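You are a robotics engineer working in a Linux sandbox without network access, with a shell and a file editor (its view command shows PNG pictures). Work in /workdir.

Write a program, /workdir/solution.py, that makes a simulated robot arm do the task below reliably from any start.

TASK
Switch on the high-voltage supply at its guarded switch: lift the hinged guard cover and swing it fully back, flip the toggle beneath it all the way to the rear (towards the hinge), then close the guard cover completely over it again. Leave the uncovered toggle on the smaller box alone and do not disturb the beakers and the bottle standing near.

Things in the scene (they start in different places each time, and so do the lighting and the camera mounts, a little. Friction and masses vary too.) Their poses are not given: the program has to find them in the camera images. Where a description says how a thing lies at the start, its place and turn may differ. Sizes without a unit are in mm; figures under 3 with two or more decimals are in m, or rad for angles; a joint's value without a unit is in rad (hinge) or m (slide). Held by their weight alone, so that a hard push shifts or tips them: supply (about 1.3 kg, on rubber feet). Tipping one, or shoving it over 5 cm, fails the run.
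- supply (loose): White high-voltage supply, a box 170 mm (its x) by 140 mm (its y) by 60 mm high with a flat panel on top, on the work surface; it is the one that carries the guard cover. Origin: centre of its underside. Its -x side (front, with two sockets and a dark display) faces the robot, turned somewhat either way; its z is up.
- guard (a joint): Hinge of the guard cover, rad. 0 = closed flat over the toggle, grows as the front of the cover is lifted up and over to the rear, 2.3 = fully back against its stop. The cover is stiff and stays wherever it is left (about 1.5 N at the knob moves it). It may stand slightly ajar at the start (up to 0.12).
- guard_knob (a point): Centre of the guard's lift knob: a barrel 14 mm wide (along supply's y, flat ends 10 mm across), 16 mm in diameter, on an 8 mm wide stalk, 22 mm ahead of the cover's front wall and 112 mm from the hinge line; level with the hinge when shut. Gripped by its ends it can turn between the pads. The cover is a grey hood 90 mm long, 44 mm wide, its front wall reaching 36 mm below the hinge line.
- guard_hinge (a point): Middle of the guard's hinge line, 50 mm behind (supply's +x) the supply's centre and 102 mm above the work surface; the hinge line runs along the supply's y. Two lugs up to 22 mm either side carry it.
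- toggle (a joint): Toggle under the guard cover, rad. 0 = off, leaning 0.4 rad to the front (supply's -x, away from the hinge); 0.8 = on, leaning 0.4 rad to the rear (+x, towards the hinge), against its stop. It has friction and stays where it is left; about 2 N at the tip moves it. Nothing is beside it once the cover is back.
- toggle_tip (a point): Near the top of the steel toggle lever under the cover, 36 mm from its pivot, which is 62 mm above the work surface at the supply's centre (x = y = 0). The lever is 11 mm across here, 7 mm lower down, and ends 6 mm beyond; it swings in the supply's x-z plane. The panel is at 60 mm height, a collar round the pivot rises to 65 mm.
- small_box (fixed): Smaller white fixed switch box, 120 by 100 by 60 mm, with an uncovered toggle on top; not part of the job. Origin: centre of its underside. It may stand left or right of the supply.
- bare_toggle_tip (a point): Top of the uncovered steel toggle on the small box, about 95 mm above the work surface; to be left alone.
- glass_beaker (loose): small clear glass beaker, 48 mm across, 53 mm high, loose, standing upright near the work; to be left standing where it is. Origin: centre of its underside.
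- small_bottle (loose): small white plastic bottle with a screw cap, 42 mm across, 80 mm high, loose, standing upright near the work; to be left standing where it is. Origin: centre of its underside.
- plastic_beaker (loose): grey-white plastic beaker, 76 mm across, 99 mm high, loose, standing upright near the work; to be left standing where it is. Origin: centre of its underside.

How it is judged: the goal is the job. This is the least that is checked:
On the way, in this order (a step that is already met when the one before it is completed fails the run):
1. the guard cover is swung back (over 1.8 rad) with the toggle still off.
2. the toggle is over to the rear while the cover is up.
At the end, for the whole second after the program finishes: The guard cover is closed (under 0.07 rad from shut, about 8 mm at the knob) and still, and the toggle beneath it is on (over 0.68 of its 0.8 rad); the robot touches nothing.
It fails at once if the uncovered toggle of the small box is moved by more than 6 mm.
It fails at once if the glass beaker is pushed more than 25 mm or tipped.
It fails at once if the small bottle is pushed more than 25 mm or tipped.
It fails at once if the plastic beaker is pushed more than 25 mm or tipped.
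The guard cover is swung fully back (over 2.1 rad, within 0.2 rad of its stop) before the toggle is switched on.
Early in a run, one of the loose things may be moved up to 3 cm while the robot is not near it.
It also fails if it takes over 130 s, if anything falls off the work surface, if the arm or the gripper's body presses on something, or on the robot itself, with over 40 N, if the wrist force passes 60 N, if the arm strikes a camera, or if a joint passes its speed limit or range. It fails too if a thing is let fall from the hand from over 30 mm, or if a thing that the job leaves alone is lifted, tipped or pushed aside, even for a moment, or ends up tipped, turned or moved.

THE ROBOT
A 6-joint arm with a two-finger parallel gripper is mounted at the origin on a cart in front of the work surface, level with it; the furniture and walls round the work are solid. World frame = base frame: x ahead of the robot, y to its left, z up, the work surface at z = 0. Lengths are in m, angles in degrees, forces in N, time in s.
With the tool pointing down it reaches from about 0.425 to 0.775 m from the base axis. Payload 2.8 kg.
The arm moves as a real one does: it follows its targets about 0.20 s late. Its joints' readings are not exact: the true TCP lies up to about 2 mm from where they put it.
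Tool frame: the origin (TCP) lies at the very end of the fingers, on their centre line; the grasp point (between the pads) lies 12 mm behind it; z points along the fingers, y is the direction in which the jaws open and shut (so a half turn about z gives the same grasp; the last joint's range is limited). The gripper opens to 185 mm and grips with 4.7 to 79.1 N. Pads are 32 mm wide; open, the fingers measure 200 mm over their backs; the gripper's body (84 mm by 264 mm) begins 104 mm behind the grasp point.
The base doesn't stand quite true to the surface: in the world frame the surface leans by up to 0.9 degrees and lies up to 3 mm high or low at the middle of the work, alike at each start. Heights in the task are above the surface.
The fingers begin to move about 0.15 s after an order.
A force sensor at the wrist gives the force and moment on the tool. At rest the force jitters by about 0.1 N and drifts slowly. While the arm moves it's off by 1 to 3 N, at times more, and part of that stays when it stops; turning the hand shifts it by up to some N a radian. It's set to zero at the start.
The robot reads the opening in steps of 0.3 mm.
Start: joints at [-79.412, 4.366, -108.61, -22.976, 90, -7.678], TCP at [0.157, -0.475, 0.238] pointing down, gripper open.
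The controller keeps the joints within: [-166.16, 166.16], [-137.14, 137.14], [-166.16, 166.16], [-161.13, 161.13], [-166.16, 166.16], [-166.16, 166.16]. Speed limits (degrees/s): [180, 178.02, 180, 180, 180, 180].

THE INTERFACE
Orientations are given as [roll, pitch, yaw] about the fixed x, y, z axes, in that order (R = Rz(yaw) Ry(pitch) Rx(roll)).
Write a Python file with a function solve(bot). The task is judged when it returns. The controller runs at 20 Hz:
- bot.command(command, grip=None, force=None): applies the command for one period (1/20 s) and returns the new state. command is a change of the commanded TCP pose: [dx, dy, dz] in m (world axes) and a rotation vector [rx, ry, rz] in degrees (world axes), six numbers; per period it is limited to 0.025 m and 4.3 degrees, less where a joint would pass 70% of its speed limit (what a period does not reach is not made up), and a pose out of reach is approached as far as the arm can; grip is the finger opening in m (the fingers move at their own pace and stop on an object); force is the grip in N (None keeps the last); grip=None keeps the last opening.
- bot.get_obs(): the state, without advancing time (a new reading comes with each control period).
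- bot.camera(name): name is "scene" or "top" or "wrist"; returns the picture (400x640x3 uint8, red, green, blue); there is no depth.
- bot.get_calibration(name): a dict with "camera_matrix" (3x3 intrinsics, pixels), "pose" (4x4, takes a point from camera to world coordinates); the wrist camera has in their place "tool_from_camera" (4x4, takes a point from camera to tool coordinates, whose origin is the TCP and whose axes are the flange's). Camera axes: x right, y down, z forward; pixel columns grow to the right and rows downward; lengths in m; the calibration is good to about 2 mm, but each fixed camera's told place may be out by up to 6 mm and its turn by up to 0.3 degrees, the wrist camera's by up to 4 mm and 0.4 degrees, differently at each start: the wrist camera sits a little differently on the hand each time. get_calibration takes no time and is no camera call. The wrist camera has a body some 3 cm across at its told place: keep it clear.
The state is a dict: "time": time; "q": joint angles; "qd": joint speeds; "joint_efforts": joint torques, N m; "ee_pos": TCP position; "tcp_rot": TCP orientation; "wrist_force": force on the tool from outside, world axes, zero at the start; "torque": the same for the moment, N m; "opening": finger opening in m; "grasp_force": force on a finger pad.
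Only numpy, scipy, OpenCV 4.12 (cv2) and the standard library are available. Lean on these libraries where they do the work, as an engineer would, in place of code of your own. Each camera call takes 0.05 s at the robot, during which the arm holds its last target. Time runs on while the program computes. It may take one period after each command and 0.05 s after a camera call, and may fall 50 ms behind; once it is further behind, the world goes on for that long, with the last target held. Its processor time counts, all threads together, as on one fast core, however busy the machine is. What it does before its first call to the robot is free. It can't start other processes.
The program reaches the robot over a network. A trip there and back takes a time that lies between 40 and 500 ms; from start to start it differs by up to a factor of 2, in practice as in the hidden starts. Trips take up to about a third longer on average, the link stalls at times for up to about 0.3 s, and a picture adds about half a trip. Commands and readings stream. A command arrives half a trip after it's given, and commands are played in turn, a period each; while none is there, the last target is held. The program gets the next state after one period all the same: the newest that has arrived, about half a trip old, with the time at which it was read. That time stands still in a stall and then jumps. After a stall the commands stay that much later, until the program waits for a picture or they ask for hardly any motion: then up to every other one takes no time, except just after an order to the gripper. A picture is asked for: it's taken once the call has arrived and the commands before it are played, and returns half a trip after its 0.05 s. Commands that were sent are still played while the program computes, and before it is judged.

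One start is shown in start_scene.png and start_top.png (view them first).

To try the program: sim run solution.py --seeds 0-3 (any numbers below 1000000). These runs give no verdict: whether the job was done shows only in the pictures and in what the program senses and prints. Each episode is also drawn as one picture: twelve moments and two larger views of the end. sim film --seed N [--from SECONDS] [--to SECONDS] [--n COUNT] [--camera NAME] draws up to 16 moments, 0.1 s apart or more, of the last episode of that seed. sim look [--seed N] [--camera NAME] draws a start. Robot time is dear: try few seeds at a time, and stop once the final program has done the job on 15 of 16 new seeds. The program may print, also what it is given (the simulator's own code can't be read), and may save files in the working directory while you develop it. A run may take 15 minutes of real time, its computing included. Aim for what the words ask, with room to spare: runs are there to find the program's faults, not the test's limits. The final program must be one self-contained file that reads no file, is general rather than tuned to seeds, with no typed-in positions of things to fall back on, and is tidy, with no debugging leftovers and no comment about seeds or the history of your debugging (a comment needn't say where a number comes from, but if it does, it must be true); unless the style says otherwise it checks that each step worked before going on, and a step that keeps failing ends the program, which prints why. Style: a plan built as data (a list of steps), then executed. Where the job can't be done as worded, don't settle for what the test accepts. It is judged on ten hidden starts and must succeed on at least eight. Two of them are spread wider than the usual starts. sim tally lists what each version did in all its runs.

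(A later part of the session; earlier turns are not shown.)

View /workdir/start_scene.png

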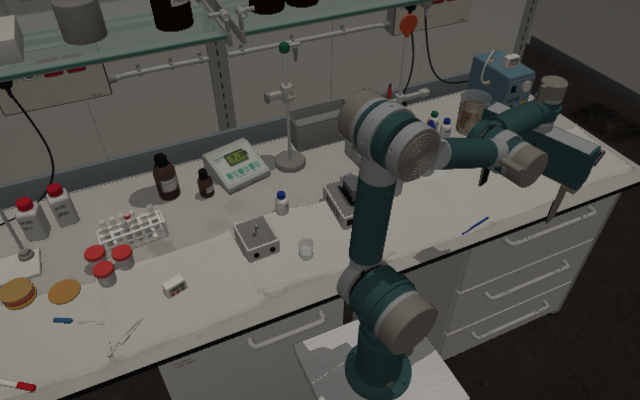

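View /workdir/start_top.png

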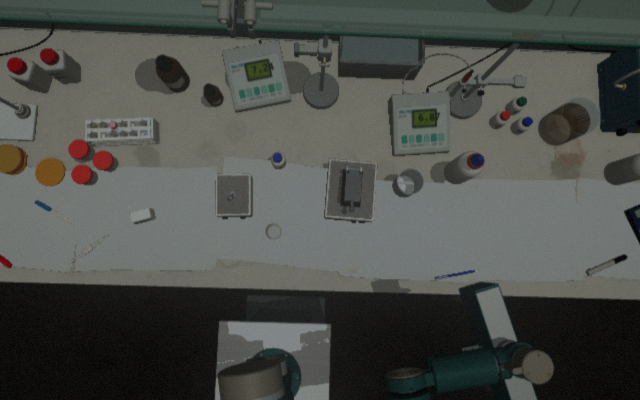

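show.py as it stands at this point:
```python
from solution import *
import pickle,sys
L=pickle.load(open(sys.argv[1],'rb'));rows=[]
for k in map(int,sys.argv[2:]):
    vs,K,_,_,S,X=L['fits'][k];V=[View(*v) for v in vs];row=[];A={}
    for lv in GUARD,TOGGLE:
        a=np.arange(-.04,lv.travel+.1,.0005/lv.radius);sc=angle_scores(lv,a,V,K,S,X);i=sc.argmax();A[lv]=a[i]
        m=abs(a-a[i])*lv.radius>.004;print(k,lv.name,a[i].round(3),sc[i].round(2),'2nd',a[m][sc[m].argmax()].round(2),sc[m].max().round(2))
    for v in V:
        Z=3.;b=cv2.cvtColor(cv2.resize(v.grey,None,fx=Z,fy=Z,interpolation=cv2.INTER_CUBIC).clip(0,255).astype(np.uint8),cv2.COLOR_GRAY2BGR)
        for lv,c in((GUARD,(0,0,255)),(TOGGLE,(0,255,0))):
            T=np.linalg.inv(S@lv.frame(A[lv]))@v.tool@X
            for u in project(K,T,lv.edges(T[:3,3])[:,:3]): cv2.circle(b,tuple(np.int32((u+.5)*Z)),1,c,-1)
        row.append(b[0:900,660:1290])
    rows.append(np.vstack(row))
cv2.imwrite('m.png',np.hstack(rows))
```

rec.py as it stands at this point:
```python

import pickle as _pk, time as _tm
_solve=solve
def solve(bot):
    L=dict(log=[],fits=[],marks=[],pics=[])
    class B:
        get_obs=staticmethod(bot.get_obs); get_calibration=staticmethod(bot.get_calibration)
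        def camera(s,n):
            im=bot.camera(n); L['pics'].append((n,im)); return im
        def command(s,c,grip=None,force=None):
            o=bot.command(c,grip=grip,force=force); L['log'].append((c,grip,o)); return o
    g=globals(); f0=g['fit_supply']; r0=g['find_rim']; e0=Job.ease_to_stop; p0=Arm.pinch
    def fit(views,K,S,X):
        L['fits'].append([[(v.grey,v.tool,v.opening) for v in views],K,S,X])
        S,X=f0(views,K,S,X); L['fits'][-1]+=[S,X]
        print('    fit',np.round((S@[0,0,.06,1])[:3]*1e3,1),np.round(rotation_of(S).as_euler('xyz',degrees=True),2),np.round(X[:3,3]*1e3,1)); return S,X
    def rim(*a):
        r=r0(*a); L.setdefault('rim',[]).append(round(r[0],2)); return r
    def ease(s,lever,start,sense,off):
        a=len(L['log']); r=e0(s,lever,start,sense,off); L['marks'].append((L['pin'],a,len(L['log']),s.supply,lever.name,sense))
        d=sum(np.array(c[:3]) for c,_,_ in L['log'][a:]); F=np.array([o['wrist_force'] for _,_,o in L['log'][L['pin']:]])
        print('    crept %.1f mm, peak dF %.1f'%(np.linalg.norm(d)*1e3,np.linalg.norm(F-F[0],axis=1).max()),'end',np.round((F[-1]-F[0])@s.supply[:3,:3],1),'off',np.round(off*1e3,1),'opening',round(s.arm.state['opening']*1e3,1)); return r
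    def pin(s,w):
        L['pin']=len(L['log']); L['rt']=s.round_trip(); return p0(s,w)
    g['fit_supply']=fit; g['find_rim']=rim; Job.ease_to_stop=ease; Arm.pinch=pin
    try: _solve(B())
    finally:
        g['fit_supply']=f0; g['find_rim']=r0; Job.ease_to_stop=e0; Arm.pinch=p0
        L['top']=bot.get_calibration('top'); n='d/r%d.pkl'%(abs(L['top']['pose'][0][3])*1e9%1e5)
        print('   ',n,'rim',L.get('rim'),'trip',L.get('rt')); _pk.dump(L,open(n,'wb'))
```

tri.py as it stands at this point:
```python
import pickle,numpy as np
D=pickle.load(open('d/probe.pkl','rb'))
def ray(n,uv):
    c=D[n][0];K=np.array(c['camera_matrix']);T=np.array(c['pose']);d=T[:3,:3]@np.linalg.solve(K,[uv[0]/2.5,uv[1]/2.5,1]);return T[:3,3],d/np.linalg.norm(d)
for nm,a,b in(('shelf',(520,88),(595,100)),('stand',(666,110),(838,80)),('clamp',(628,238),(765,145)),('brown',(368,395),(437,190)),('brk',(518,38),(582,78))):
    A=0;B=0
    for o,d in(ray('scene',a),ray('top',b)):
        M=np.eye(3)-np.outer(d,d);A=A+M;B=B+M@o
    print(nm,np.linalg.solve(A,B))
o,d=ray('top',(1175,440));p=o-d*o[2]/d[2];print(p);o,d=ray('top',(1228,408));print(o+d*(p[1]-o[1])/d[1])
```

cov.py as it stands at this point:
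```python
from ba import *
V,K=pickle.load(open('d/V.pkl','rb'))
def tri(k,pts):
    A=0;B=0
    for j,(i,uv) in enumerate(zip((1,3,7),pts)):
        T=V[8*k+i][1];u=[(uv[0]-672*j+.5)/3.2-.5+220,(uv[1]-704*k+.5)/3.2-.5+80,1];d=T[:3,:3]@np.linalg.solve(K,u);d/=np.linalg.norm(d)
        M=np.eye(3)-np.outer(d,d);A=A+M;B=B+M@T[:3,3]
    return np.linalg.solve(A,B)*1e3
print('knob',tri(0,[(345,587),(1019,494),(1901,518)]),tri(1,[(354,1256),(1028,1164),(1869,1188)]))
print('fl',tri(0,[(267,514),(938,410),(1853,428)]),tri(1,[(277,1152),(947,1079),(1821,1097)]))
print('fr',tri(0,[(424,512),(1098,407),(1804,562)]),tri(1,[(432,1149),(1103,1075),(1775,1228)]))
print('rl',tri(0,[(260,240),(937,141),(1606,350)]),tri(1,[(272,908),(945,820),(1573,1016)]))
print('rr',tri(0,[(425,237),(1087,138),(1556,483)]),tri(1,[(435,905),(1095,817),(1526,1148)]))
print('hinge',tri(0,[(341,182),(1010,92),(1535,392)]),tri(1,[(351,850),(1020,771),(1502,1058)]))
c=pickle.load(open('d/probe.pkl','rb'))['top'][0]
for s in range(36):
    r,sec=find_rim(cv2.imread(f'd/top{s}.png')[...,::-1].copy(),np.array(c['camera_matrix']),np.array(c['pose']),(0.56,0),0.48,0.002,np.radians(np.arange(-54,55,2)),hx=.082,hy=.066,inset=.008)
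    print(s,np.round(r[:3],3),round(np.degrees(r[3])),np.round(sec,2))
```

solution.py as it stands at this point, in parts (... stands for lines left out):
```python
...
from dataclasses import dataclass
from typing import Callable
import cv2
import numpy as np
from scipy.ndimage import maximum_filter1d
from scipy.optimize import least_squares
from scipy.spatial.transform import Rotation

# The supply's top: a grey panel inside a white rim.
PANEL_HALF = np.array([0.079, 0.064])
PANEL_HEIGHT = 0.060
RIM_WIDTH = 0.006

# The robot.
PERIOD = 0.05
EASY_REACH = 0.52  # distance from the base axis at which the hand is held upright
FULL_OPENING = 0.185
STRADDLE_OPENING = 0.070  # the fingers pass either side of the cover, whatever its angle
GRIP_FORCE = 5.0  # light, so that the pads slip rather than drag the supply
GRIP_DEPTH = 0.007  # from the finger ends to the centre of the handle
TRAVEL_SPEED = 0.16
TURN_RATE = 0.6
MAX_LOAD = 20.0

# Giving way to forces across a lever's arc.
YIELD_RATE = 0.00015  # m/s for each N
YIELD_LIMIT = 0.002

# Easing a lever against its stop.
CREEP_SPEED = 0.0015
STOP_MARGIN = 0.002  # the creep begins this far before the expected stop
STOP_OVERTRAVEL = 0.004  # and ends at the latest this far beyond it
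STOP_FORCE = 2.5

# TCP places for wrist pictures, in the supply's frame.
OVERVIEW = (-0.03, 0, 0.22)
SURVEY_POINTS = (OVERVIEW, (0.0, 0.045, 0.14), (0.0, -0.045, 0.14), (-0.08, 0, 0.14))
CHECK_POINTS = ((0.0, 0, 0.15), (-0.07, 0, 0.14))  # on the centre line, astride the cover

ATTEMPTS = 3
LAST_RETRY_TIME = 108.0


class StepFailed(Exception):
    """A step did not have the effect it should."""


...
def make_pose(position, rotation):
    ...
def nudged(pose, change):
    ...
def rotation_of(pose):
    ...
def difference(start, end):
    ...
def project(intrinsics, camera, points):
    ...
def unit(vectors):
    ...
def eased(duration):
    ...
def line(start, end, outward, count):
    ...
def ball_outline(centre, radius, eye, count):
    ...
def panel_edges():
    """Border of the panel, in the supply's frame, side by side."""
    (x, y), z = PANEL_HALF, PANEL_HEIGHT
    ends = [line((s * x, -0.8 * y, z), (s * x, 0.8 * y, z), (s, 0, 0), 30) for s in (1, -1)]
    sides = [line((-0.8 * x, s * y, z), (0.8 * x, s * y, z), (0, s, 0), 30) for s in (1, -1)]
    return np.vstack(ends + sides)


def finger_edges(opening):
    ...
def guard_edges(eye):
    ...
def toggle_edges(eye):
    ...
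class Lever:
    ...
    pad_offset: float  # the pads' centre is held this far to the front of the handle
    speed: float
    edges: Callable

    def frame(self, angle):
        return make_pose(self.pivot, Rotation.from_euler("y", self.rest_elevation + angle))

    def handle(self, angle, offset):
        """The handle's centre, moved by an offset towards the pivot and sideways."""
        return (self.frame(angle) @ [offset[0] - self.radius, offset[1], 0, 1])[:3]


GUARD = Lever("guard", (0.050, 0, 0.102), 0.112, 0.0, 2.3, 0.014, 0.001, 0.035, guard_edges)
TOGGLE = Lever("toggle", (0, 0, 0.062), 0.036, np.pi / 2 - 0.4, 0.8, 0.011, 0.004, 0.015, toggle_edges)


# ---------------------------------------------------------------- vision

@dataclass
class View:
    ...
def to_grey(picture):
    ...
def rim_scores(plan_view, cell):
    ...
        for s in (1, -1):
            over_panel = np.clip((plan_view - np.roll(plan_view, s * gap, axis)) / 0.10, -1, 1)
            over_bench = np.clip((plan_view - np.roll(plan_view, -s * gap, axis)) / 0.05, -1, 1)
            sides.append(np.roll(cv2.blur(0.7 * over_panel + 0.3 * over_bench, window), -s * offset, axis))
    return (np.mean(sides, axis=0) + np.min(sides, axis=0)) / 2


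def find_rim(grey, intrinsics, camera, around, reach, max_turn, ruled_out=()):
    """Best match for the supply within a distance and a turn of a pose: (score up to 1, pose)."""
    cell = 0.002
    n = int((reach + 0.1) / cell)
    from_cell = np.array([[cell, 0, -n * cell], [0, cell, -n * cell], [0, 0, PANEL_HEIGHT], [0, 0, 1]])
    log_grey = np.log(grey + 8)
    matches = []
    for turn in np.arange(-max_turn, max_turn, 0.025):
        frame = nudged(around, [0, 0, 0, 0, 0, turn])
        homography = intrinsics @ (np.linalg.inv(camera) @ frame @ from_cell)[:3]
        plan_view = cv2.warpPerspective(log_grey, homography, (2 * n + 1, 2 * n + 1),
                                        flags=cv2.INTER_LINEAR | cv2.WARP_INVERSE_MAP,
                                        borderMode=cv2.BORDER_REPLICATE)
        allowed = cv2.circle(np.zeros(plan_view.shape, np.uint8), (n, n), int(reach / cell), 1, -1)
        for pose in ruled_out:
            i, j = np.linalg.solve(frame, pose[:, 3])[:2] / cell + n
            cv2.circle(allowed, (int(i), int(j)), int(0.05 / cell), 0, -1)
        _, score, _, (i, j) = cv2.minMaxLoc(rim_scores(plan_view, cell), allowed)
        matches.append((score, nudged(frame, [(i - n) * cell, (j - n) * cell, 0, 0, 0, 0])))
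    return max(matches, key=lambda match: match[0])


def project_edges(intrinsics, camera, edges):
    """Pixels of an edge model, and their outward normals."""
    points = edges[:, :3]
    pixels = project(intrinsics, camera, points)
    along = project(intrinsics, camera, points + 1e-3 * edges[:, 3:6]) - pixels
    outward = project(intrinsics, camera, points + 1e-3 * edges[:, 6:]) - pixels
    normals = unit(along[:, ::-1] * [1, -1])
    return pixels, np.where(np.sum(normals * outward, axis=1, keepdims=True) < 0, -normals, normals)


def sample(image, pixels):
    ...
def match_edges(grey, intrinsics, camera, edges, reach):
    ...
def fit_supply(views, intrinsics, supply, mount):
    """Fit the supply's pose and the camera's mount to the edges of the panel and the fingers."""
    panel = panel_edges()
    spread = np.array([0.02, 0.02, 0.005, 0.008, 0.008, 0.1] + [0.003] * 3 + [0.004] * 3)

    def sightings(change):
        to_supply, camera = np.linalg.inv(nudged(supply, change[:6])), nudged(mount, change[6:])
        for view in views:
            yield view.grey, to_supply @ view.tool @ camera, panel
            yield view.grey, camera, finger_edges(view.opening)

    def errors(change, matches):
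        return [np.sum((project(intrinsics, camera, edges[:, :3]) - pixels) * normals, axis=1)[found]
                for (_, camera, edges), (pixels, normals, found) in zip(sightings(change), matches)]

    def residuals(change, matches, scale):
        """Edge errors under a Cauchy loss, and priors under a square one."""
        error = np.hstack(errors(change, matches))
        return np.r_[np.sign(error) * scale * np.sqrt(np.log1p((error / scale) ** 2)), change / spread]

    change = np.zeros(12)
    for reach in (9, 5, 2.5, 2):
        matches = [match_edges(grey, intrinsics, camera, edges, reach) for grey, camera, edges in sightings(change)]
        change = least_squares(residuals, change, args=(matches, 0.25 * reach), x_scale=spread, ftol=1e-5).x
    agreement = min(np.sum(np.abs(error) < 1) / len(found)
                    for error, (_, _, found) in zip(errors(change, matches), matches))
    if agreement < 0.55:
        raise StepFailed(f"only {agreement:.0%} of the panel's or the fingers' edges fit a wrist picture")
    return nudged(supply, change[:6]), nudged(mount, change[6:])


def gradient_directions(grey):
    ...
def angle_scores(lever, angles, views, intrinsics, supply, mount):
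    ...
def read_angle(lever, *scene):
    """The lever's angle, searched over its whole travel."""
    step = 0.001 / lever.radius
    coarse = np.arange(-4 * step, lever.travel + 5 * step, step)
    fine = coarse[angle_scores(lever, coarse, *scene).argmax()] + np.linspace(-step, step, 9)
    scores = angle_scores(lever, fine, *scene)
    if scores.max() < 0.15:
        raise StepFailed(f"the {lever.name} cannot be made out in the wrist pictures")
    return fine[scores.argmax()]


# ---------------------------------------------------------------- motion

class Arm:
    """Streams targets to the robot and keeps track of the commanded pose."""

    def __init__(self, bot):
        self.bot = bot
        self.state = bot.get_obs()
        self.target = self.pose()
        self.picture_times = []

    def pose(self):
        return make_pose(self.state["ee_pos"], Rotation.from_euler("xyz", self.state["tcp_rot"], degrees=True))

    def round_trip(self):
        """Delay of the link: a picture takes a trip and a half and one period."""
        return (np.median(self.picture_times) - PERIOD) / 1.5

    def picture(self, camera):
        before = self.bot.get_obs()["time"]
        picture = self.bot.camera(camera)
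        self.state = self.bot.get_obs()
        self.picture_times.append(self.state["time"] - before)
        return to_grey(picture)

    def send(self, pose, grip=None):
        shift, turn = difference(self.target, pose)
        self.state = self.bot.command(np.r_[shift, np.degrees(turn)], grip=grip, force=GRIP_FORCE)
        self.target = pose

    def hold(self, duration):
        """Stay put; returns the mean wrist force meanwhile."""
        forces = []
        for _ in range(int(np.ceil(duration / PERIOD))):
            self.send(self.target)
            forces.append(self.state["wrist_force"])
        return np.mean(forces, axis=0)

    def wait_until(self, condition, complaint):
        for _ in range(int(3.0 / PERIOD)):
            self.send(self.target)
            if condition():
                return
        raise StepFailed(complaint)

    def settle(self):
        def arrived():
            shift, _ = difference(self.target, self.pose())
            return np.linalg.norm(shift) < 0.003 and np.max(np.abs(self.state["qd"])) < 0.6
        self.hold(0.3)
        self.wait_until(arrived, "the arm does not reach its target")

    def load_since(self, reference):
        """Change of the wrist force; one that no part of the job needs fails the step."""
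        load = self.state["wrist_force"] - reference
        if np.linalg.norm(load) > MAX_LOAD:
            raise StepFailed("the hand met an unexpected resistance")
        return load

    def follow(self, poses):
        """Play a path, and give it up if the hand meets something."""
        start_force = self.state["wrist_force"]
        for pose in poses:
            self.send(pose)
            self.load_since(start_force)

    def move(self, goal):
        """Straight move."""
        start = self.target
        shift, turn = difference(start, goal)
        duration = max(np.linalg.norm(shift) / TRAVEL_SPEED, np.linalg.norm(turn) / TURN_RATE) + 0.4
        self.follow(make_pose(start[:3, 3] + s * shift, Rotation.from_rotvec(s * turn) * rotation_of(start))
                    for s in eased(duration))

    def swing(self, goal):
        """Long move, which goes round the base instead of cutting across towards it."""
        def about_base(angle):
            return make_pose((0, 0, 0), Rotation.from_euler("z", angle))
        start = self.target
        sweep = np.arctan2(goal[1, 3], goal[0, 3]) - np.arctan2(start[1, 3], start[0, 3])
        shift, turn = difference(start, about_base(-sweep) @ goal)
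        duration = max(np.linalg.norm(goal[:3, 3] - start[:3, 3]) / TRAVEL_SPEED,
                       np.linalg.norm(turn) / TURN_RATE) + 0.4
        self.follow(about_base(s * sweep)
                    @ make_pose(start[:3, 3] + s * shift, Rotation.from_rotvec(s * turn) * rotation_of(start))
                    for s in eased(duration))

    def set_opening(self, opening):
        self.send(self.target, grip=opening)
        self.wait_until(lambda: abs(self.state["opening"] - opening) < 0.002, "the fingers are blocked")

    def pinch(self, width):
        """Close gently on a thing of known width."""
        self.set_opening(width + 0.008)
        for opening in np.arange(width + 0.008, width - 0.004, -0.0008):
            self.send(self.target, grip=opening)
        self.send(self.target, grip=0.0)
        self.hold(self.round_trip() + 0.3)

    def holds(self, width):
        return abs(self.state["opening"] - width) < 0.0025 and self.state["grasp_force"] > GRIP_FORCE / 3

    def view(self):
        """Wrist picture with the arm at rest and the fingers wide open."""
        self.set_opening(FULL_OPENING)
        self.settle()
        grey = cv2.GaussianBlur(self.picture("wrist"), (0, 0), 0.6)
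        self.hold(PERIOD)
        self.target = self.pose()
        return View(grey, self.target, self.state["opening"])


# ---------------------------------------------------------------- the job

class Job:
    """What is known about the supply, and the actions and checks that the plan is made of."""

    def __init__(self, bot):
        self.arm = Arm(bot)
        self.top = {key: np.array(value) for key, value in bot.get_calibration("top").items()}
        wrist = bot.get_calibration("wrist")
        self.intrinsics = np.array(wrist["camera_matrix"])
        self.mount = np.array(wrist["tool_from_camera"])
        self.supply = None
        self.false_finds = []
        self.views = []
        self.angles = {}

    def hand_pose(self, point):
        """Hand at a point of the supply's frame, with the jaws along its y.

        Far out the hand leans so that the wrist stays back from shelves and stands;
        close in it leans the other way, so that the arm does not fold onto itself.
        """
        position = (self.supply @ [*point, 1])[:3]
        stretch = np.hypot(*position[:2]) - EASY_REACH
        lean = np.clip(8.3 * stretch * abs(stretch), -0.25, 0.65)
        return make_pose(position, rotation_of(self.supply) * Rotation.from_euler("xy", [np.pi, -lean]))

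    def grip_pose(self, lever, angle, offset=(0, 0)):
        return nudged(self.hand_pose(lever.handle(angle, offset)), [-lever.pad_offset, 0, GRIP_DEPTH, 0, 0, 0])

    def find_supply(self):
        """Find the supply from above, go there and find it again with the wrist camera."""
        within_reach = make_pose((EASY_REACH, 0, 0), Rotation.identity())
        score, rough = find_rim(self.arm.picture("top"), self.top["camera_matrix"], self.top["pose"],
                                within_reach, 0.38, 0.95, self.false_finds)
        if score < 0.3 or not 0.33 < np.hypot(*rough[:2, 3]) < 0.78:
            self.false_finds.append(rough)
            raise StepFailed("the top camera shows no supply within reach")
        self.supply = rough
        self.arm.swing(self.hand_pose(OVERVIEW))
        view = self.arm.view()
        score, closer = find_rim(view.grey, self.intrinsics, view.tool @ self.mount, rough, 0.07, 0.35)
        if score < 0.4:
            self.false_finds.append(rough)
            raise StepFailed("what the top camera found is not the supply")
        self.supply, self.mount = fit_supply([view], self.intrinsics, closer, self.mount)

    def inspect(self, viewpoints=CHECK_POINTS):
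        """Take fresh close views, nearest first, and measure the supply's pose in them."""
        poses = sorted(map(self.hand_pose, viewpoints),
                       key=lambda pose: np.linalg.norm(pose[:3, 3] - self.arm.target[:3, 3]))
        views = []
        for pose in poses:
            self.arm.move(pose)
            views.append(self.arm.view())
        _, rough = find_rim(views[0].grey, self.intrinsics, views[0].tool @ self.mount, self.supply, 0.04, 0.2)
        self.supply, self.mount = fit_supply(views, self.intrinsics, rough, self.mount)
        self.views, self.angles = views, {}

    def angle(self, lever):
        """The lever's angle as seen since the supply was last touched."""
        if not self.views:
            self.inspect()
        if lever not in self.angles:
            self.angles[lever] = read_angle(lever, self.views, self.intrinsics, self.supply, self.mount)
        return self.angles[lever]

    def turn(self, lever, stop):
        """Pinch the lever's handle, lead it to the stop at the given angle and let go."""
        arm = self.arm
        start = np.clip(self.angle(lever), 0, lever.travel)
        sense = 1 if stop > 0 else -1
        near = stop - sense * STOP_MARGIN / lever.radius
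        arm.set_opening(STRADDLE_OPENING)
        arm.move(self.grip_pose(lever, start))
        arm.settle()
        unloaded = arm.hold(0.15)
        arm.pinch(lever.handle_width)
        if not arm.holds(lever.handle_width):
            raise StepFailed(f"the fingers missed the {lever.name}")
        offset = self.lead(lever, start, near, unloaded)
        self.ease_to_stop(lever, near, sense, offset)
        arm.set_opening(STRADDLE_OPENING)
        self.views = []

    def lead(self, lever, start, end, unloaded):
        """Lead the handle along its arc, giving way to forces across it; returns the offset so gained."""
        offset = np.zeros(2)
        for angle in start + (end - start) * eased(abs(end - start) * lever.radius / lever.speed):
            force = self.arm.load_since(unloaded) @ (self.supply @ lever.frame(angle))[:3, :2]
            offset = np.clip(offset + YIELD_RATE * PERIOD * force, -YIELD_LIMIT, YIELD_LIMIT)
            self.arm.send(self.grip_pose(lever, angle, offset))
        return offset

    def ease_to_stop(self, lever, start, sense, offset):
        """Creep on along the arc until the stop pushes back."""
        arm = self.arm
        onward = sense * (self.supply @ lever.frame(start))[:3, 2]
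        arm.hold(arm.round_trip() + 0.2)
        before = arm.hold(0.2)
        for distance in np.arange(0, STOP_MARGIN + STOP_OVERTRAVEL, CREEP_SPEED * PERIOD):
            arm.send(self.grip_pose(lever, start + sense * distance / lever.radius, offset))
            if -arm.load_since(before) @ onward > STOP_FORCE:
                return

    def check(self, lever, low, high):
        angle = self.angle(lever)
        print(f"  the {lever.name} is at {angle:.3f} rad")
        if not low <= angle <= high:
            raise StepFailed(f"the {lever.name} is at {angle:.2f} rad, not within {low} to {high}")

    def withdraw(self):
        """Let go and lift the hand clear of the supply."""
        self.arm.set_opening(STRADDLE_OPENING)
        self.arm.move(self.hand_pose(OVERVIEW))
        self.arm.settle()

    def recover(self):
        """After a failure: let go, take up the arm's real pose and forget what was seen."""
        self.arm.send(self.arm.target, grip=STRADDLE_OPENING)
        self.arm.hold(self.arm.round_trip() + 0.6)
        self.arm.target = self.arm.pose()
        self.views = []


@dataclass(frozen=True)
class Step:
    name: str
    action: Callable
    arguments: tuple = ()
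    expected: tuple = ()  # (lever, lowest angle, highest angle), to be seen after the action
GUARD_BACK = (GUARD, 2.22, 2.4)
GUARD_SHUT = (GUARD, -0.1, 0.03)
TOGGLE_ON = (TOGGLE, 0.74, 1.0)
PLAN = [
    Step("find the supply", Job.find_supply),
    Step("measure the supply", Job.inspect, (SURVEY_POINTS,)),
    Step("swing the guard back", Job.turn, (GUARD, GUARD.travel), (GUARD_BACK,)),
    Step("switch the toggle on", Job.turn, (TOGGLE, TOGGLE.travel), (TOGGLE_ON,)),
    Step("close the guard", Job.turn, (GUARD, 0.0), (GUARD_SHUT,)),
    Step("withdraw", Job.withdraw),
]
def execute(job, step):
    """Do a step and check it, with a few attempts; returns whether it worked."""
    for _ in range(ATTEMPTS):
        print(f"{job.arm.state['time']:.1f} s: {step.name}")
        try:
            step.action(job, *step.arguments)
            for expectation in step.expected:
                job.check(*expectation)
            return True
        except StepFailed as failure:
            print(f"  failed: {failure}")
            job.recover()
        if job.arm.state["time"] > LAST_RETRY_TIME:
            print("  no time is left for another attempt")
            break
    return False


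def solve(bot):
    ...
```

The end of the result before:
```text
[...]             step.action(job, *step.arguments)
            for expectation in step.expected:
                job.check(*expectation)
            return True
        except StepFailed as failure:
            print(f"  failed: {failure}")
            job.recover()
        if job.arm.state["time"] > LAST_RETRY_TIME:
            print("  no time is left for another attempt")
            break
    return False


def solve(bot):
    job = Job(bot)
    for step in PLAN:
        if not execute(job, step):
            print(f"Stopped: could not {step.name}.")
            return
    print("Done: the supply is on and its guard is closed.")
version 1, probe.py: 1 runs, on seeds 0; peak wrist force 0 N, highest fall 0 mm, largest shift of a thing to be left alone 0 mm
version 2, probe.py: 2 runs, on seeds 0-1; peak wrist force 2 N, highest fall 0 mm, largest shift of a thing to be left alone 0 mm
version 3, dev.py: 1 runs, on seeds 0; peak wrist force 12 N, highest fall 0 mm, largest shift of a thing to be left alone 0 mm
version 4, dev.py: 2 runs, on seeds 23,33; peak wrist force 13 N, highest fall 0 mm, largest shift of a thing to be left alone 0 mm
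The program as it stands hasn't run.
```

```bash
cd /workdir; python3 - <<'E'
s=open('solution.py').read()
def rep(a,b):
    global s
    assert s.count(a)==1,a
    s=s.replace(a,b)
def between(a,b,new):
    global s
    i=s.index(a);j=s.index(b,i);s=s[:i]+new+s[j:]
between("# Giving way to forces","# Easing a lever","")
rep('GRIP_FORCE = 5.0','GRIP_FORCE = 5.5')
rep('GRIP_DEPTH = 0.007','GRIP_DEPTH = 0.008')
rep('STOP_OVERTRAVEL = 0.004','STOP_OVERTRAVEL = 0.006')
rep('EASY_REACH = 0.52','REACH = (0.33, 0.775)  # distances from the base axis between which the supply is sought\nEASY_REACH = 0.52')
between('    def handle(self','GUARD = Lever','''    def handle(self, angle):
        return (self.frame(angle) @ [-self.radius, 0, 0, 1])[:3]


''')
between('def find_rim','def project_edges','''def find_rim(grey, intrinsics, camera, around, max_shift, max_turn, ruled_out=()):
    """Best match for the supply within a shift and a turn of a pose: (score up to 1, pose)."""
    cell = 0.002
    n = int((max_shift + 0.1) / cell)
    size = (2 * n + 1, 2 * n + 1)
    from_cell = np.array([[cell, 0, -n * cell], [0, cell, -n * cell], [0, 0, PANEL_HEIGHT], [0, 0, 1]])
    log_grey = np.log(grey + 8)

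    def disc(frame, centre, radius):
        i, j = np.linalg.solve(frame, centre[:, 3])[:2] / cell + n
        return cv2.circle(np.zeros(size, np.uint8), (round(i), round(j)), round(radius / cell), 255, -1)

    matches = []
    for turn in np.arange(-max_turn, max_turn, 0.025):
        frame = nudged(around, [0, 0, 0, 0, 0, turn])
        homography = intrinsics @ (np.linalg.inv(camera) @ frame @ from_cell)[:3]
        plan_view = cv2.warpPerspective(log_grey, homography, size, flags=cv2.INTER_LINEAR | cv2.WARP_INVERSE_MAP,
                                        borderMode=cv2.BORDER_REPLICATE)
        allowed = disc(frame, around, max_shift) & disc(frame, BASE, REACH[1]) & ~disc(frame, BASE, REACH[0])
        for pose in ruled_out:
            allowed &= ~disc(frame, pose, 0.05)
        _, score, _, (i, j) = cv2.minMaxLoc(rim_scores(plan_view, cell), allowed)
        matches.append((score, nudged(frame, [(i - n) * cell, (j - n) * cell, 0, 0, 0, 0])))
    return max(matches, key=lambda match: match[0])


''')
rep('PERIOD = 0.05\n','BASE = np.eye(4)\nPERIOD = 0.05\n')
rep('* normals, axis=1)[found]\n','* normals, axis=1) * found\n')
between('    agreement = min(','    return nudged(supply, change[:6]), nudged','''    fits = [found & (np.abs(error) < 1) for error, (_, _, found) in zip(errors(change, matches), matches)]
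    # The panel's ends, the panel's sides and each finger must fit in their own right.
    agreement = min(half.mean() for kind in (fits[0::2], fits[1::2]) for half in np.hsplit(np.array(kind), 2))
    if agreement < 0.4:
        raise StepFailed(f"only {agreement:.0%} of the panel's or a finger's edges fit the wrist pictures")
''')
rep('"""Border of the panel, in the supply\'s frame, side by side."""','"""Border of the panel, in the supply\'s frame: first the ends, then the sides."""')
between('    def hand_pose','    def angle(self','''    def hand_pose(self, point, upright_margin=0.0):
        """Hand at a point of the supply's frame, with the jaws along its y.

        Far out, beyond the margin, the hand leans so that the wrist stays back from shelves and
        stands; close in it leans the other way, so that the arm does not fold onto itself.
        """
        position = (self.supply @ [*point, 1])[:3]
        stretch = np.hypot(*position[:2]) - EASY_REACH
        stretch -= np.clip(stretch, 0, upright_margin)
        lean = np.clip(8.3 * stretch * abs(stretch), -0.25, 0.65)
        return make_pose(position, rotation_of(self.supply) * Rotation.from_euler("xy", [np.pi, -lean]))

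    def view_pose(self, point):
        """For pictures the hand leans less, or its body would hide the front of the panel."""
        return self.hand_pose(point, upright_margin=0.09)

    def grip_pose(self, lever, angle):
        return nudged(self.hand_pose(lever.handle(angle)), [-lever.pad_offset, 0, GRIP_DEPTH, 0, 0, 0])

    def find_supply(self):
        """Find the supply from above, go there and find it again with the wrist camera."""
        if self.supply is not None:
            self.arm.swing(self.home)
            self.arm.settle()
        ahead = nudged(BASE, [EASY_REACH, 0, 0, 0, 0, 0])
        score, rough = find_rim(self.arm.picture("top"), self.top["camera_matrix"], self.top["pose"],
                                ahead, 0.38, 0.95, self.false_finds)
        if score < MIN_RIM_SCORE:
            raise StepFailed("the top camera shows no supply within reach")
        self.supply = rough
        self.arm.swing(self.view_pose(OVERVIEW))
        score, self.supply = self.search_near(self.arm.view())
        if score < MIN_RIM_SCORE:
            self.false_finds.append(rough)
            raise StepFailed("what the top camera found is not the supply")

    def search_near(self, view):
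        return find_rim(view.grey, self.intrinsics, view.tool @ self.mount, self.supply, 0.06, 0.35)

    def inspect(self, viewpoints=CHECK_POINTS):
        """Take fresh close views, nearest first, and measure the supply's pose in them."""
        poses = sorted(map(self.view_pose, viewpoints),
                       key=lambda pose: np.linalg.norm(pose[:3, 3] - self.arm.target[:3, 3]))
        views = []
        for pose in poses:
            self.arm.move(pose)
            views.append(self.arm.view())
        try:
            self.supply, self.mount = fit_supply(views, self.intrinsics, self.supply, self.mount)
        except StepFailed:
            _, moved_to = self.search_near(views[-1])
            self.supply, self.mount = fit_supply(views, self.intrinsics, moved_to, self.mount)
        self.views, self.angles = views, {}

''')
rep('        self.arm = Arm(bot)\n','        self.arm = Arm(bot)\n        self.home = self.arm.target\n')
rep('ATTEMPTS = 3\n','MIN_RIM_SCORE = 0.3\nATTEMPTS = 3\n')
between('        unloaded = arm.hold(0.15)','    def withdraw','''        arm.pinch(lever.handle_width)
        if not arm.holds(lever.handle_width):
            raise StepFailed(f"the fingers missed the {lever.name}")
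        duration = abs(near - start) * lever.radius / lever.speed
        arm.follow(self.grip_pose(lever, start + s * (near - start)) for s in eased(duration))
        self.ease_to_stop(lever, near, sense)
        arm.set_opening(STRADDLE_OPENING)
        self.views = []

    def ease_to_stop(self, lever, start, sense):
        """Creep on along the arc until the stop pushes back."""
        arm = self.arm
        onward = sense * (self.supply @ lever.frame(start))[:3, 2]
        arm.hold(arm.round_trip() + 0.2)
        before = arm.hold(0.2)
        if not arm.holds(lever.handle_width):
            raise StepFailed(f"the {lever.name} slipped from the fingers")
        for distance in np.arange(0, STOP_MARGIN + STOP_OVERTRAVEL, CREEP_SPEED * PERIOD):
            arm.send(self.grip_pose(lever, start + sense * distance / lever.radius))
            if -arm.load_since(before) @ onward > STOP_FORCE:
                return

    def sees(self, lever, low, high):
        """Whether the pictures show the lever within a range of angles."""
        angle = self.angle(lever)
        print(f"  the {lever.name} is at {angle:.3f} rad")
        return low <= angle <= high

''')
rep('self.arm.move(self.hand_pose(OVERVIEW))','self.arm.move(self.view_pose(OVERVIEW))')
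between('    expected: tuple','        except StepFailed as failure','''    expected: tuple = ()  # lever, lowest and highest angle, to be seen after the action


PLAN = [
    Step("find the supply", Job.find_supply),
    Step("measure the supply", Job.inspect, (SURVEY_POINTS,)),
    Step("swing the guard back", Job.turn, (GUARD, GUARD.travel), expected=(GUARD, 2.24, 2.4)),
    Step("switch the toggle on", Job.turn, (TOGGLE, TOGGLE.travel), expected=(TOGGLE, 0.75, 0.9)),
    Step("close the guard", Job.turn, (GUARD, 0.0), expected=(GUARD, -0.05, 0.03)),
    Step("withdraw", Job.withdraw),
]


def execute(job, step):
    """Do a step and check it, with a few attempts; returns whether it worked."""
    for attempt in range(ATTEMPTS):
        print(f"{job.arm.state['time']:.1f} s: {step.name}")
        try:
            if attempt and step.expected and job.sees(*step.expected):
                return True
            step.action(job, *step.arguments)
            if step.expected and not job.sees(*step.expected):
                raise StepFailed("it is not at its stop")
            return True
''')
open('solution.py','w').write(s)
r=open('rec.py').read()
r=r.replace('start,sense,off)','start,sense)').replace("'off',np.round(off*1e3,1),","")
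open('rec.py','w').write(r)
E
cat > off2.py <<'E'
import pickle,glob,sys,numpy as np
src=open('solution.py').read().replace('    if agreement < 0.4','    print("   agree %.2f"%agreement,end=" ")\n    if agreement < 0.4');exec(src)
np.set_printoptions(precision=1,suppress=True,linewidth=160)
for f in sys.argv[1:]:
    L=pickle.load(open(f,'rb'));print(f);S=None
    for ft in L['fits']:
        V=[View(*v) for v in ft[0]];K=ft[1]
        if S is None: S,X=ft[2:4]
        if len(V)==1: continue
        S,X=fit_supply(V,K,S,X);print((S@[0,0,.06,1])[:3]*1e3,np.round(rotation_of(S).as_euler('xyz',degrees=True),2),end=' ')
        for lv in GUARD,TOGGLE:
            a=np.arange(-.04,lv.travel+.1,.0005/lv.radius);sc=angle_scores(lv,a,V,K,S,X);i=sc.argmax();m=abs(a-a[i])*lv.radius>.005
            print('| %s %.3f (%.2f; 2nd %.2f@%.2f)'%(lv.name,a[i],sc[i],sc[m].max(),a[m][sc[m].argmax()]),end=' ')
            if a[i]<1: break
        print()
E
python3 off2.py d/r*.pkl
for s in $(seq 36 75); do p=$(sim look --seed $s --camera top | awk '{print $2}'); cp $p d/top$s.png; done
cat > off3.py <<'E'
from solution import *
import pickle
c=pickle.load(open('d/probe.pkl','rb'))['top'][0];K=np.array(c['camera_matrix']);T=np.array(c['pose']);A=nudged(BASE,[.52,0,0,0,0,0]);R=[];ims=[]
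for s in range(76):
    im=cv2.imread(f'd/top{s}.png');g=to_grey(im[...,::-1].copy())
    a,P=find_rim(g,K,T,A,.38,.95);b,_=find_rim(g,K,T,A,.38,.95,[P]);R.append((s,a,b,P[0,3],P[1,3],np.degrees(np.arctan2(P[1,0],P[0,0]))))
    u=project(K,T,(P@[0,0,.06,1])[None,:3])[0].round().astype(int);ims.append(im[u[1]-45:u[1]+45,u[0]-45:u[0]+45])
R=np.array(R);np.set_printoptions(precision=2,suppress=True);print(R[np.argsort(R[:,1]-R[:,2])[:6]]);print(R.min(0),R.argmin(0),R.max(0),R.argmax(0))
cv2.imwrite('m.png',np.vstack([np.hstack(ims[i:i+19]) for i in range(0,76,19)]))
E
python3 off3.py
```

View /workdir/m.png

```text
d/r37356.pkl
   agree 0.94 [626.8 115.6  60.7] [  0.2   0.3 -17. ] | guard 0.085 (0.42; 2nd 0.37@0.13) 
   agree 0.72 [625.3 115.9  60.7] [  0.4   0.3 -16.7] | guard 2.299 (0.47; 2nd 0.29@2.25) | toggle 0.016 (0.69; 2nd 0.26@0.17) 
   agree 0.72 [625.4 115.9  60.9] [  0.6   0.4 -16.8] | guard 2.299 (0.49; 2nd 0.28@2.25) | toggle 0.016 (0.67; 2nd 0.26@0.49) 
   agree 0.71 [625.9 116.   60.7] [  0.6   0.4 -16.7] | guard 2.299 (0.54; 2nd 0.26@0.17) | toggle 0.016 (0.69; 2nd 0.23@0.24) 
   agree 0.70 [626.1 115.7  60.9] [  0.7   0.4 -16.8] | guard 2.299 (0.50; 2nd 0.26@0.17) | toggle 0.793 (0.63; 2nd 0.29@0.47) 
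   agree 0.70 [626.1 115.7  61. ] [  0.8   0.4 -16.8] | guard 2.299 (0.42; 2nd 0.27@0.17) | toggle 0.793 (0.59; 2nd 0.29@0.47) 
   agree 0.72 [626.2 115.7  60.9] [  0.8   0.4 -16.8] | guard 2.299 (0.48; 2nd 0.26@0.17) | toggle 0.793 (0.63; 2nd 0.25@0.47) 
   agree 0.92 [626.6 115.3  60.7] [  0.6   0.5 -17.1] | guard 0.009 (0.45; 2nd 0.35@-0.04) 
d/r4714.pkl
   agree 0.84 [564.6 196.7  61.3] [  0.2   0.1 -14.2] | guard 0.018 (0.49; 2nd 0.34@0.07) 
   agree 0.72 [563.3 198.2  61.5] [  0.2   0.1 -14.2] | guard 2.308 (0.32; 2nd 0.17@-0.01) | toggle 0.029 (0.72; 2nd 0.37@0.18) 
   agree 0.57 [563.  198.1  61.1] [  0.4   0.2 -14.1] | guard 2.308 (0.41; 2nd 0.26@2.26) | toggle 0.029 (0.76; 2nd 0.34@0.18) 
   agree 0.60 [563.1 198.1  61.4] [  0.5   0.1 -14.2] | guard 2.308 (0.47; 2nd 0.26@2.25) | toggle 0.029 (0.74; 2nd 0.34@0.18) 
   agree 0.71 [564.5 198.   61.4] [  0.7   0.1 -14.1] | guard 2.304 (0.55; 2nd 0.28@2.26) | toggle 0.029 (0.74; 2nd 0.30@0.18) 
   agree 0.61 [564.9 197.9  61.5] [  0.7   0.1 -13.9] | guard 2.304 (0.52; 2nd 0.25@2.35) | toggle 0.807 (0.65; 2nd 0.26@0.57) 
   agree 0.79 [564.6 197.4  61.2] [  0.6   0.3 -14.5] | guard 0.009 (0.56; 2nd 0.36@-0.04) 
d/r78346.pkl
   agree 0.88 [ 426.9 -234.6   57.6] [  0.1   0.1 -20.5] | guard 0.009 (0.46; 2nd 0.32@-0.04) 
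   agree 0.69 [ 425.6 -233.5   57.7] [  0.2   0.1 -21. ] | guard 2.308 (0.26; 2nd 0.15@0.13) | toggle 0.043 (0.69; 2nd 0.33@0.20) 
   agree 0.70 [ 425.7 -233.5   57.8] [  0.3   0.2 -21.1] | guard 2.304 (0.27; 2nd 0.14@2.35) | toggle 0.043 (0.71; 2nd 0.33@0.20) 
   agree 0.72 [ 425.7 -233.2   57.8] [  0.3   0.3 -20.9] | guard 2.290 (0.29; 2nd 0.15@1.92) | toggle 0.043 (0.68; 2nd 0.31@0.20) 
   agree 0.72 [ 425.7 -233.2   57.8] [  0.3   0.4 -20.9] | guard 2.286 (0.28; 2nd 0.15@2.35) | toggle 0.029 (0.68; 2nd 0.34@0.18) 
   agree 0.69 [ 425.7 -233.1   57.7] [  0.5   0.4 -20.6] | guard 2.290 (0.36; 2nd 0.20@2.22) | toggle 0.043 (0.76; 2nd 0.32@0.20) 
[[ 31.     0.58   0.34   0.63  -0.09  11.46]
 [ 58.     0.48   0.22   0.51  -0.26 -24.35]
 [ 20.     0.63   0.34   0.53  -0.22   4.3 ]
 [ 19.     0.53   0.24   0.54  -0.13 -20.05]
 [ 73.     0.59   0.27   0.41  -0.19  18.62]
 [ 42.     0.55   0.23   0.58   0.06 -12.89]]
[  0.     0.48   0.19   0.41  -0.3  -31.51] [ 0 58 10 73 64 11] [75.    1.    0.41  0.65  0.27 32.95] [75 11 70 59 75 53]
```

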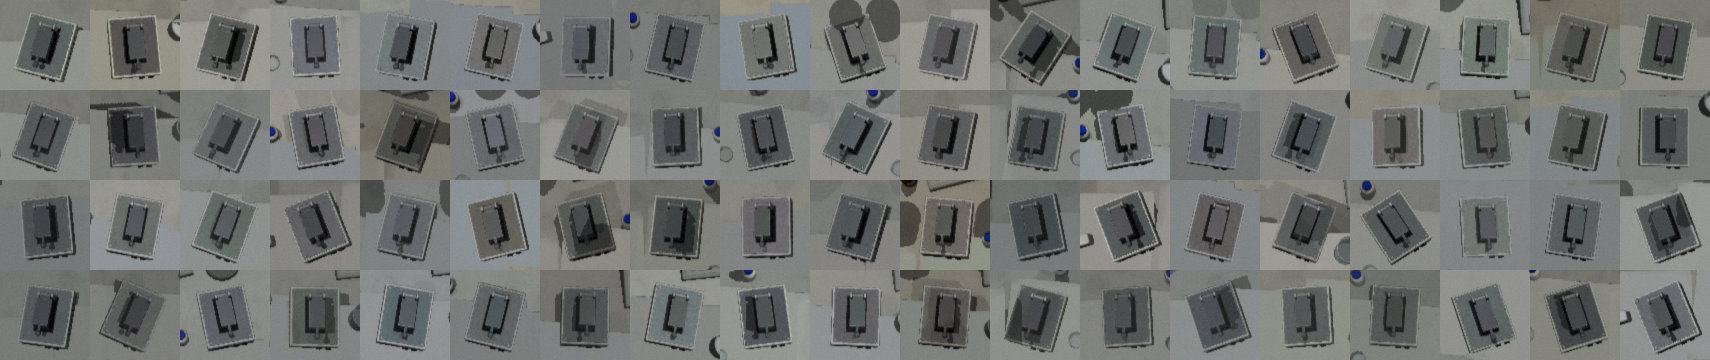

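```bash
cd /workdir; python3 - <<'E'
s=open('solution.py').read()
a="return np.r_[np.sign(error) * scale * np.sqrt(np.log1p((error / scale) ** 2)), change / spread]"
assert a in s
s=s.replace(a,"softened = np.sign(error) * scale * np.sqrt(np.log1p((error / scale) ** 2))\n        return np.r_[softened / EDGE_NOISE, change / spread]")
s=s.replace('MIN_RIM_SCORE = 0.3\n','# Vision.\nMIN_RIM_SCORE = 0.3\nEDGE_NOISE = 0.35  # pixels\n\n')
open('solution.py','w').write(s)
E
python3 off2.py d/r*.pkl; sed -i 's/EDGE_NOISE = 0.35/EDGE_NOISE = 0.2/' solution.py;python3 off2.py d/r*.pkl | cut -c1-105; python3 show.py d/r78346.pkl 3 5
```

View /workdir/m.png

```text
d/r37356.pkl
   agree 0.94 [626.9 115.6  60.7] [  0.5   0.5 -17. ] | guard 0.085 (0.40; 2nd 0.35@0.13) 
   agree 0.72 [625.2 115.9  60.6] [  0.8   0.5 -16.8] | guard 2.299 (0.42; 2nd 0.27@0.17) | toggle 0.016 (0.60; 2nd 0.27@0.49) 
   agree 0.72 [625.3 115.8  61. ] [  1.3   0.4 -16.9] | guard 2.299 (0.26; 2nd 0.25@0.17) | toggle 0.002 (0.49; 2nd 0.29@0.47) 
   agree 0.70 [625.8 116.   60.6] [  0.6   0.6 -16.7] | guard 2.299 (0.52; 2nd 0.26@2.34) | toggle 0.016 (0.67; 2nd 0.23@0.49) 
   agree 0.71 [626.1 115.7  60.8] [  1.    0.5 -16.8] | guard 2.295 (0.33; 2nd 0.24@0.17) | toggle 0.793 (0.56; 2nd 0.30@0.47) 
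   agree 0.69 [626.1 115.6  60.9] [  1.1   0.4 -16.8] | guard 2.299 (0.30; 2nd 0.25@0.17) | toggle 0.793 (0.51; 2nd 0.30@0.47) 
   agree 0.72 [626.2 115.7  61. ] [  0.8   0.3 -16.8] | guard 2.299 (0.48; 2nd 0.27@0.17) | toggle 0.793 (0.63; 2nd 0.25@0.47) 
   agree 0.93 [626.6 115.3  60.7] [  0.4   0.5 -17.1] | guard 0.009 (0.48; 2nd 0.39@-0.04) 
d/r4714.pkl
   agree 0.84 [564.4 196.7  61.2] [  0.5   0.2 -14.2] | guard 0.018 (0.57; 2nd 0.38@0.07) 
   agree 0.74 [563.1 198.2  61.4] [  0.3   0.2 -14.2] | guard 2.308 (0.33; 2nd 0.18@-0.01) | toggle 0.029 (0.75; 2nd 0.38@0.18) 
   agree 0.58 [562.8 198.1  61. ] [  0.7   0.3 -14.1] | guard 2.308 (0.54; 2nd 0.25@2.35) | toggle 0.029 (0.76; 2nd 0.31@0.18) 
   agree 0.61 [563.1 198.1  61.4] [  0.7  -0.  -14.2] | guard 2.313 (0.59; 2nd 0.31@2.27) | toggle 0.029 (0.75; 2nd 0.34@0.18) 
   agree 0.71 [564.4 198.   61.3] [  1.    0.2 -14.1] | guard 2.304 (0.36; 2nd 0.22@0.00) | toggle 0.029 (0.71; 2nd 0.27@0.18) 
   agree 0.62 [564.8 197.9  61.5] [  0.9   0.1 -13.9] | guard 2.308 (0.35; 2nd 0.21@-0.01) | toggle 0.807 (0.62; 2nd 0.26@0.57) 
   agree 0.80 [564.6 197.4  61.2] [  0.6   0.6 -14.5] | guard 0.014 (0.56; 2nd 0.37@-0.04) 
d/r78346.pkl
   agree 0.88 [ 426.8 -234.6   57.5] [  0.1   0.3 -20.5] | guard 0.009 (0.46; 2nd 0.31@-0.04) 
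   agree 0.69 [ 425.4 -233.4   57.7] [  0.4   0.1 -21.1] | guard 2.308 (0.34; 2nd 0.19@2.23) | toggle 0.043 (0.74; 2nd 0.34@0.20) 
   agree 0.71 [ 425.6 -233.5   57.8] [  0.5   0.3 -21.1] | guard 2.295 (0.39; 2nd 0.23@2.25) | toggle 0.029 (0.75; 2nd 0.36@0.18) 
   agree 0.72 [ 425.8 -233.2   57.7] [  0.4   0.6 -20.9] | guard 2.281 (0.31; 2nd 0.16@2.33) | toggle 0.029 (0.71; 2nd 0.33@0.18) 
   agree 0.72 [ 425.7 -233.2   57.7] [  0.4   0.5 -20.9] | guard 2.286 (0.30; 2nd 0.16@1.92) | toggle 0.029 (0.71; 2nd 0.34@0.18) 
   agree 0.69 [ 425.7 -233.2   57.7] [  0.9   0.3 -20.6] | guard 2.290 (0.47; 2nd 0.29@2.33) | toggle 0.043 (0.81; 2nd 0.30@0.20) 
d/r37356.pkl
   agree 0.94 [626.9 115.6  60.6] [  0.5   0.5 -17. ] | guard 0.085 (0.40; 2nd 0.35@0.13) 
   agree 0.72 [625.2 115.9  60.7] [  0.8   0.5 -16.8] | guard 2.299 (0.44; 2nd 0.27@0.17) | toggle 0.016 
   agree 0.72 [625.3 115.8  61. ] [  1.3   0.2 -16.9] | guard 2.304 (0.25; 2nd 0.24@0.17) | toggle 0.016 
   agree 0.70 [625.8 116.   60.7] [  0.4   0.5 -16.7] | guard 2.299 (0.54; 2nd 0.28@2.25) | toggle 0.016 
   agree 0.71 [626.1 115.7  60.8] [  1.1   0.5 -16.8] | guard 2.295 (0.31; 2nd 0.24@0.17) | toggle 0.793 
   agree 0.70 [626.  115.7  60.9] [  1.1   0.4 -16.8] | guard 2.299 (0.30; 2nd 0.25@0.17) | toggle 0.793 
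   agree 0.72 [626.2 115.7  61. ] [  0.8   0.3 -16.8] | guard 2.299 (0.47; 2nd 0.27@0.17) | toggle 0.793 
   agree 0.91 [626.5 115.4  60.7] [  0.4   0.6 -17.2] | guard 0.009 (0.48; 2nd 0.39@-0.04) 
d/r4714.pkl
   agree 0.83 [564.3 196.6  61.2] [  0.6   0.3 -14.2] | guard 0.018 (0.57; 2nd 0.39@-0.03) 
   agree 0.73 [563.  198.2  61.4] [  0.3   0.3 -14.1] | guard 2.304 (0.31; 2nd 0.17@-0.01) | toggle 0.016
   agree 0.57 [562.8 198.   61. ] [  0.8   0.3 -14.1] | guard 2.308 (0.44; 2nd 0.21@-0.02) | toggle 0.029
   agree 0.59 [563.  198.1  61.4] [  0.7  -0.1 -14.2] | guard 2.317 (0.59; 2nd 0.27@2.27) | toggle 0.029 
   agree 0.71 [564.5 197.9  61.4] [  1.    0.3 -14.1] | guard 2.304 (0.33; 2nd 0.22@0.01) | toggle 0.016 
   agree 0.62 [564.8 197.9  61.5] [  1.    0.  -13.9] | guard 2.308 (0.34; 2nd 0.21@-0.02) | toggle 0.807
   agree 0.80 [564.6 197.4  61.1] [  0.6   0.7 -14.5] | guard 0.014 (0.55; 2nd 0.37@-0.04) 
d/r78346.pkl
   agree 0.88 [ 426.8 -234.6   57.5] [  0.2   0.3 -20.5] | guard 0.009 (0.49; 2nd 0.33@-0.04) 
   agree 0.69 [ 425.5 -233.5   57.7] [  0.6   0.1 -21.1] | guard 2.299 (0.48; 2nd 0.29@2.25) | toggle 0.0
   agree 0.71 [ 425.6 -233.4   57.7] [  0.5   0.4 -21.1] | guard 2.295 (0.35; 2nd 0.20@2.25) | toggle 0.0
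   agree 0.72 [ 425.7 -233.2   57.7] [  0.3   0.7 -20.9] | guard 2.281 (0.29; 2nd 0.16@1.91) | toggle 0.0
   agree 0.72 [ 425.7 -233.2   57.7] [  0.3   0.6 -20.9] | guard 2.286 (0.27; 2nd 0.15@1.92) | toggle 0.0
   agree 0.69 [ 425.7 -233.2   57.7] [  1.    0.3 -20.6] | guard 2.295 (0.41; 2nd 0.25@2.34) | toggle 0.0
3 guard 2.304 0.25 2nd 0.13 0.14
3 toggle 0.043 0.68 2nd 0.17 0.39
5 guard 2.29 0.27 2nd 1.92 0.15
5 toggle 0.043 0.68 2nd 0.17 0.38
```

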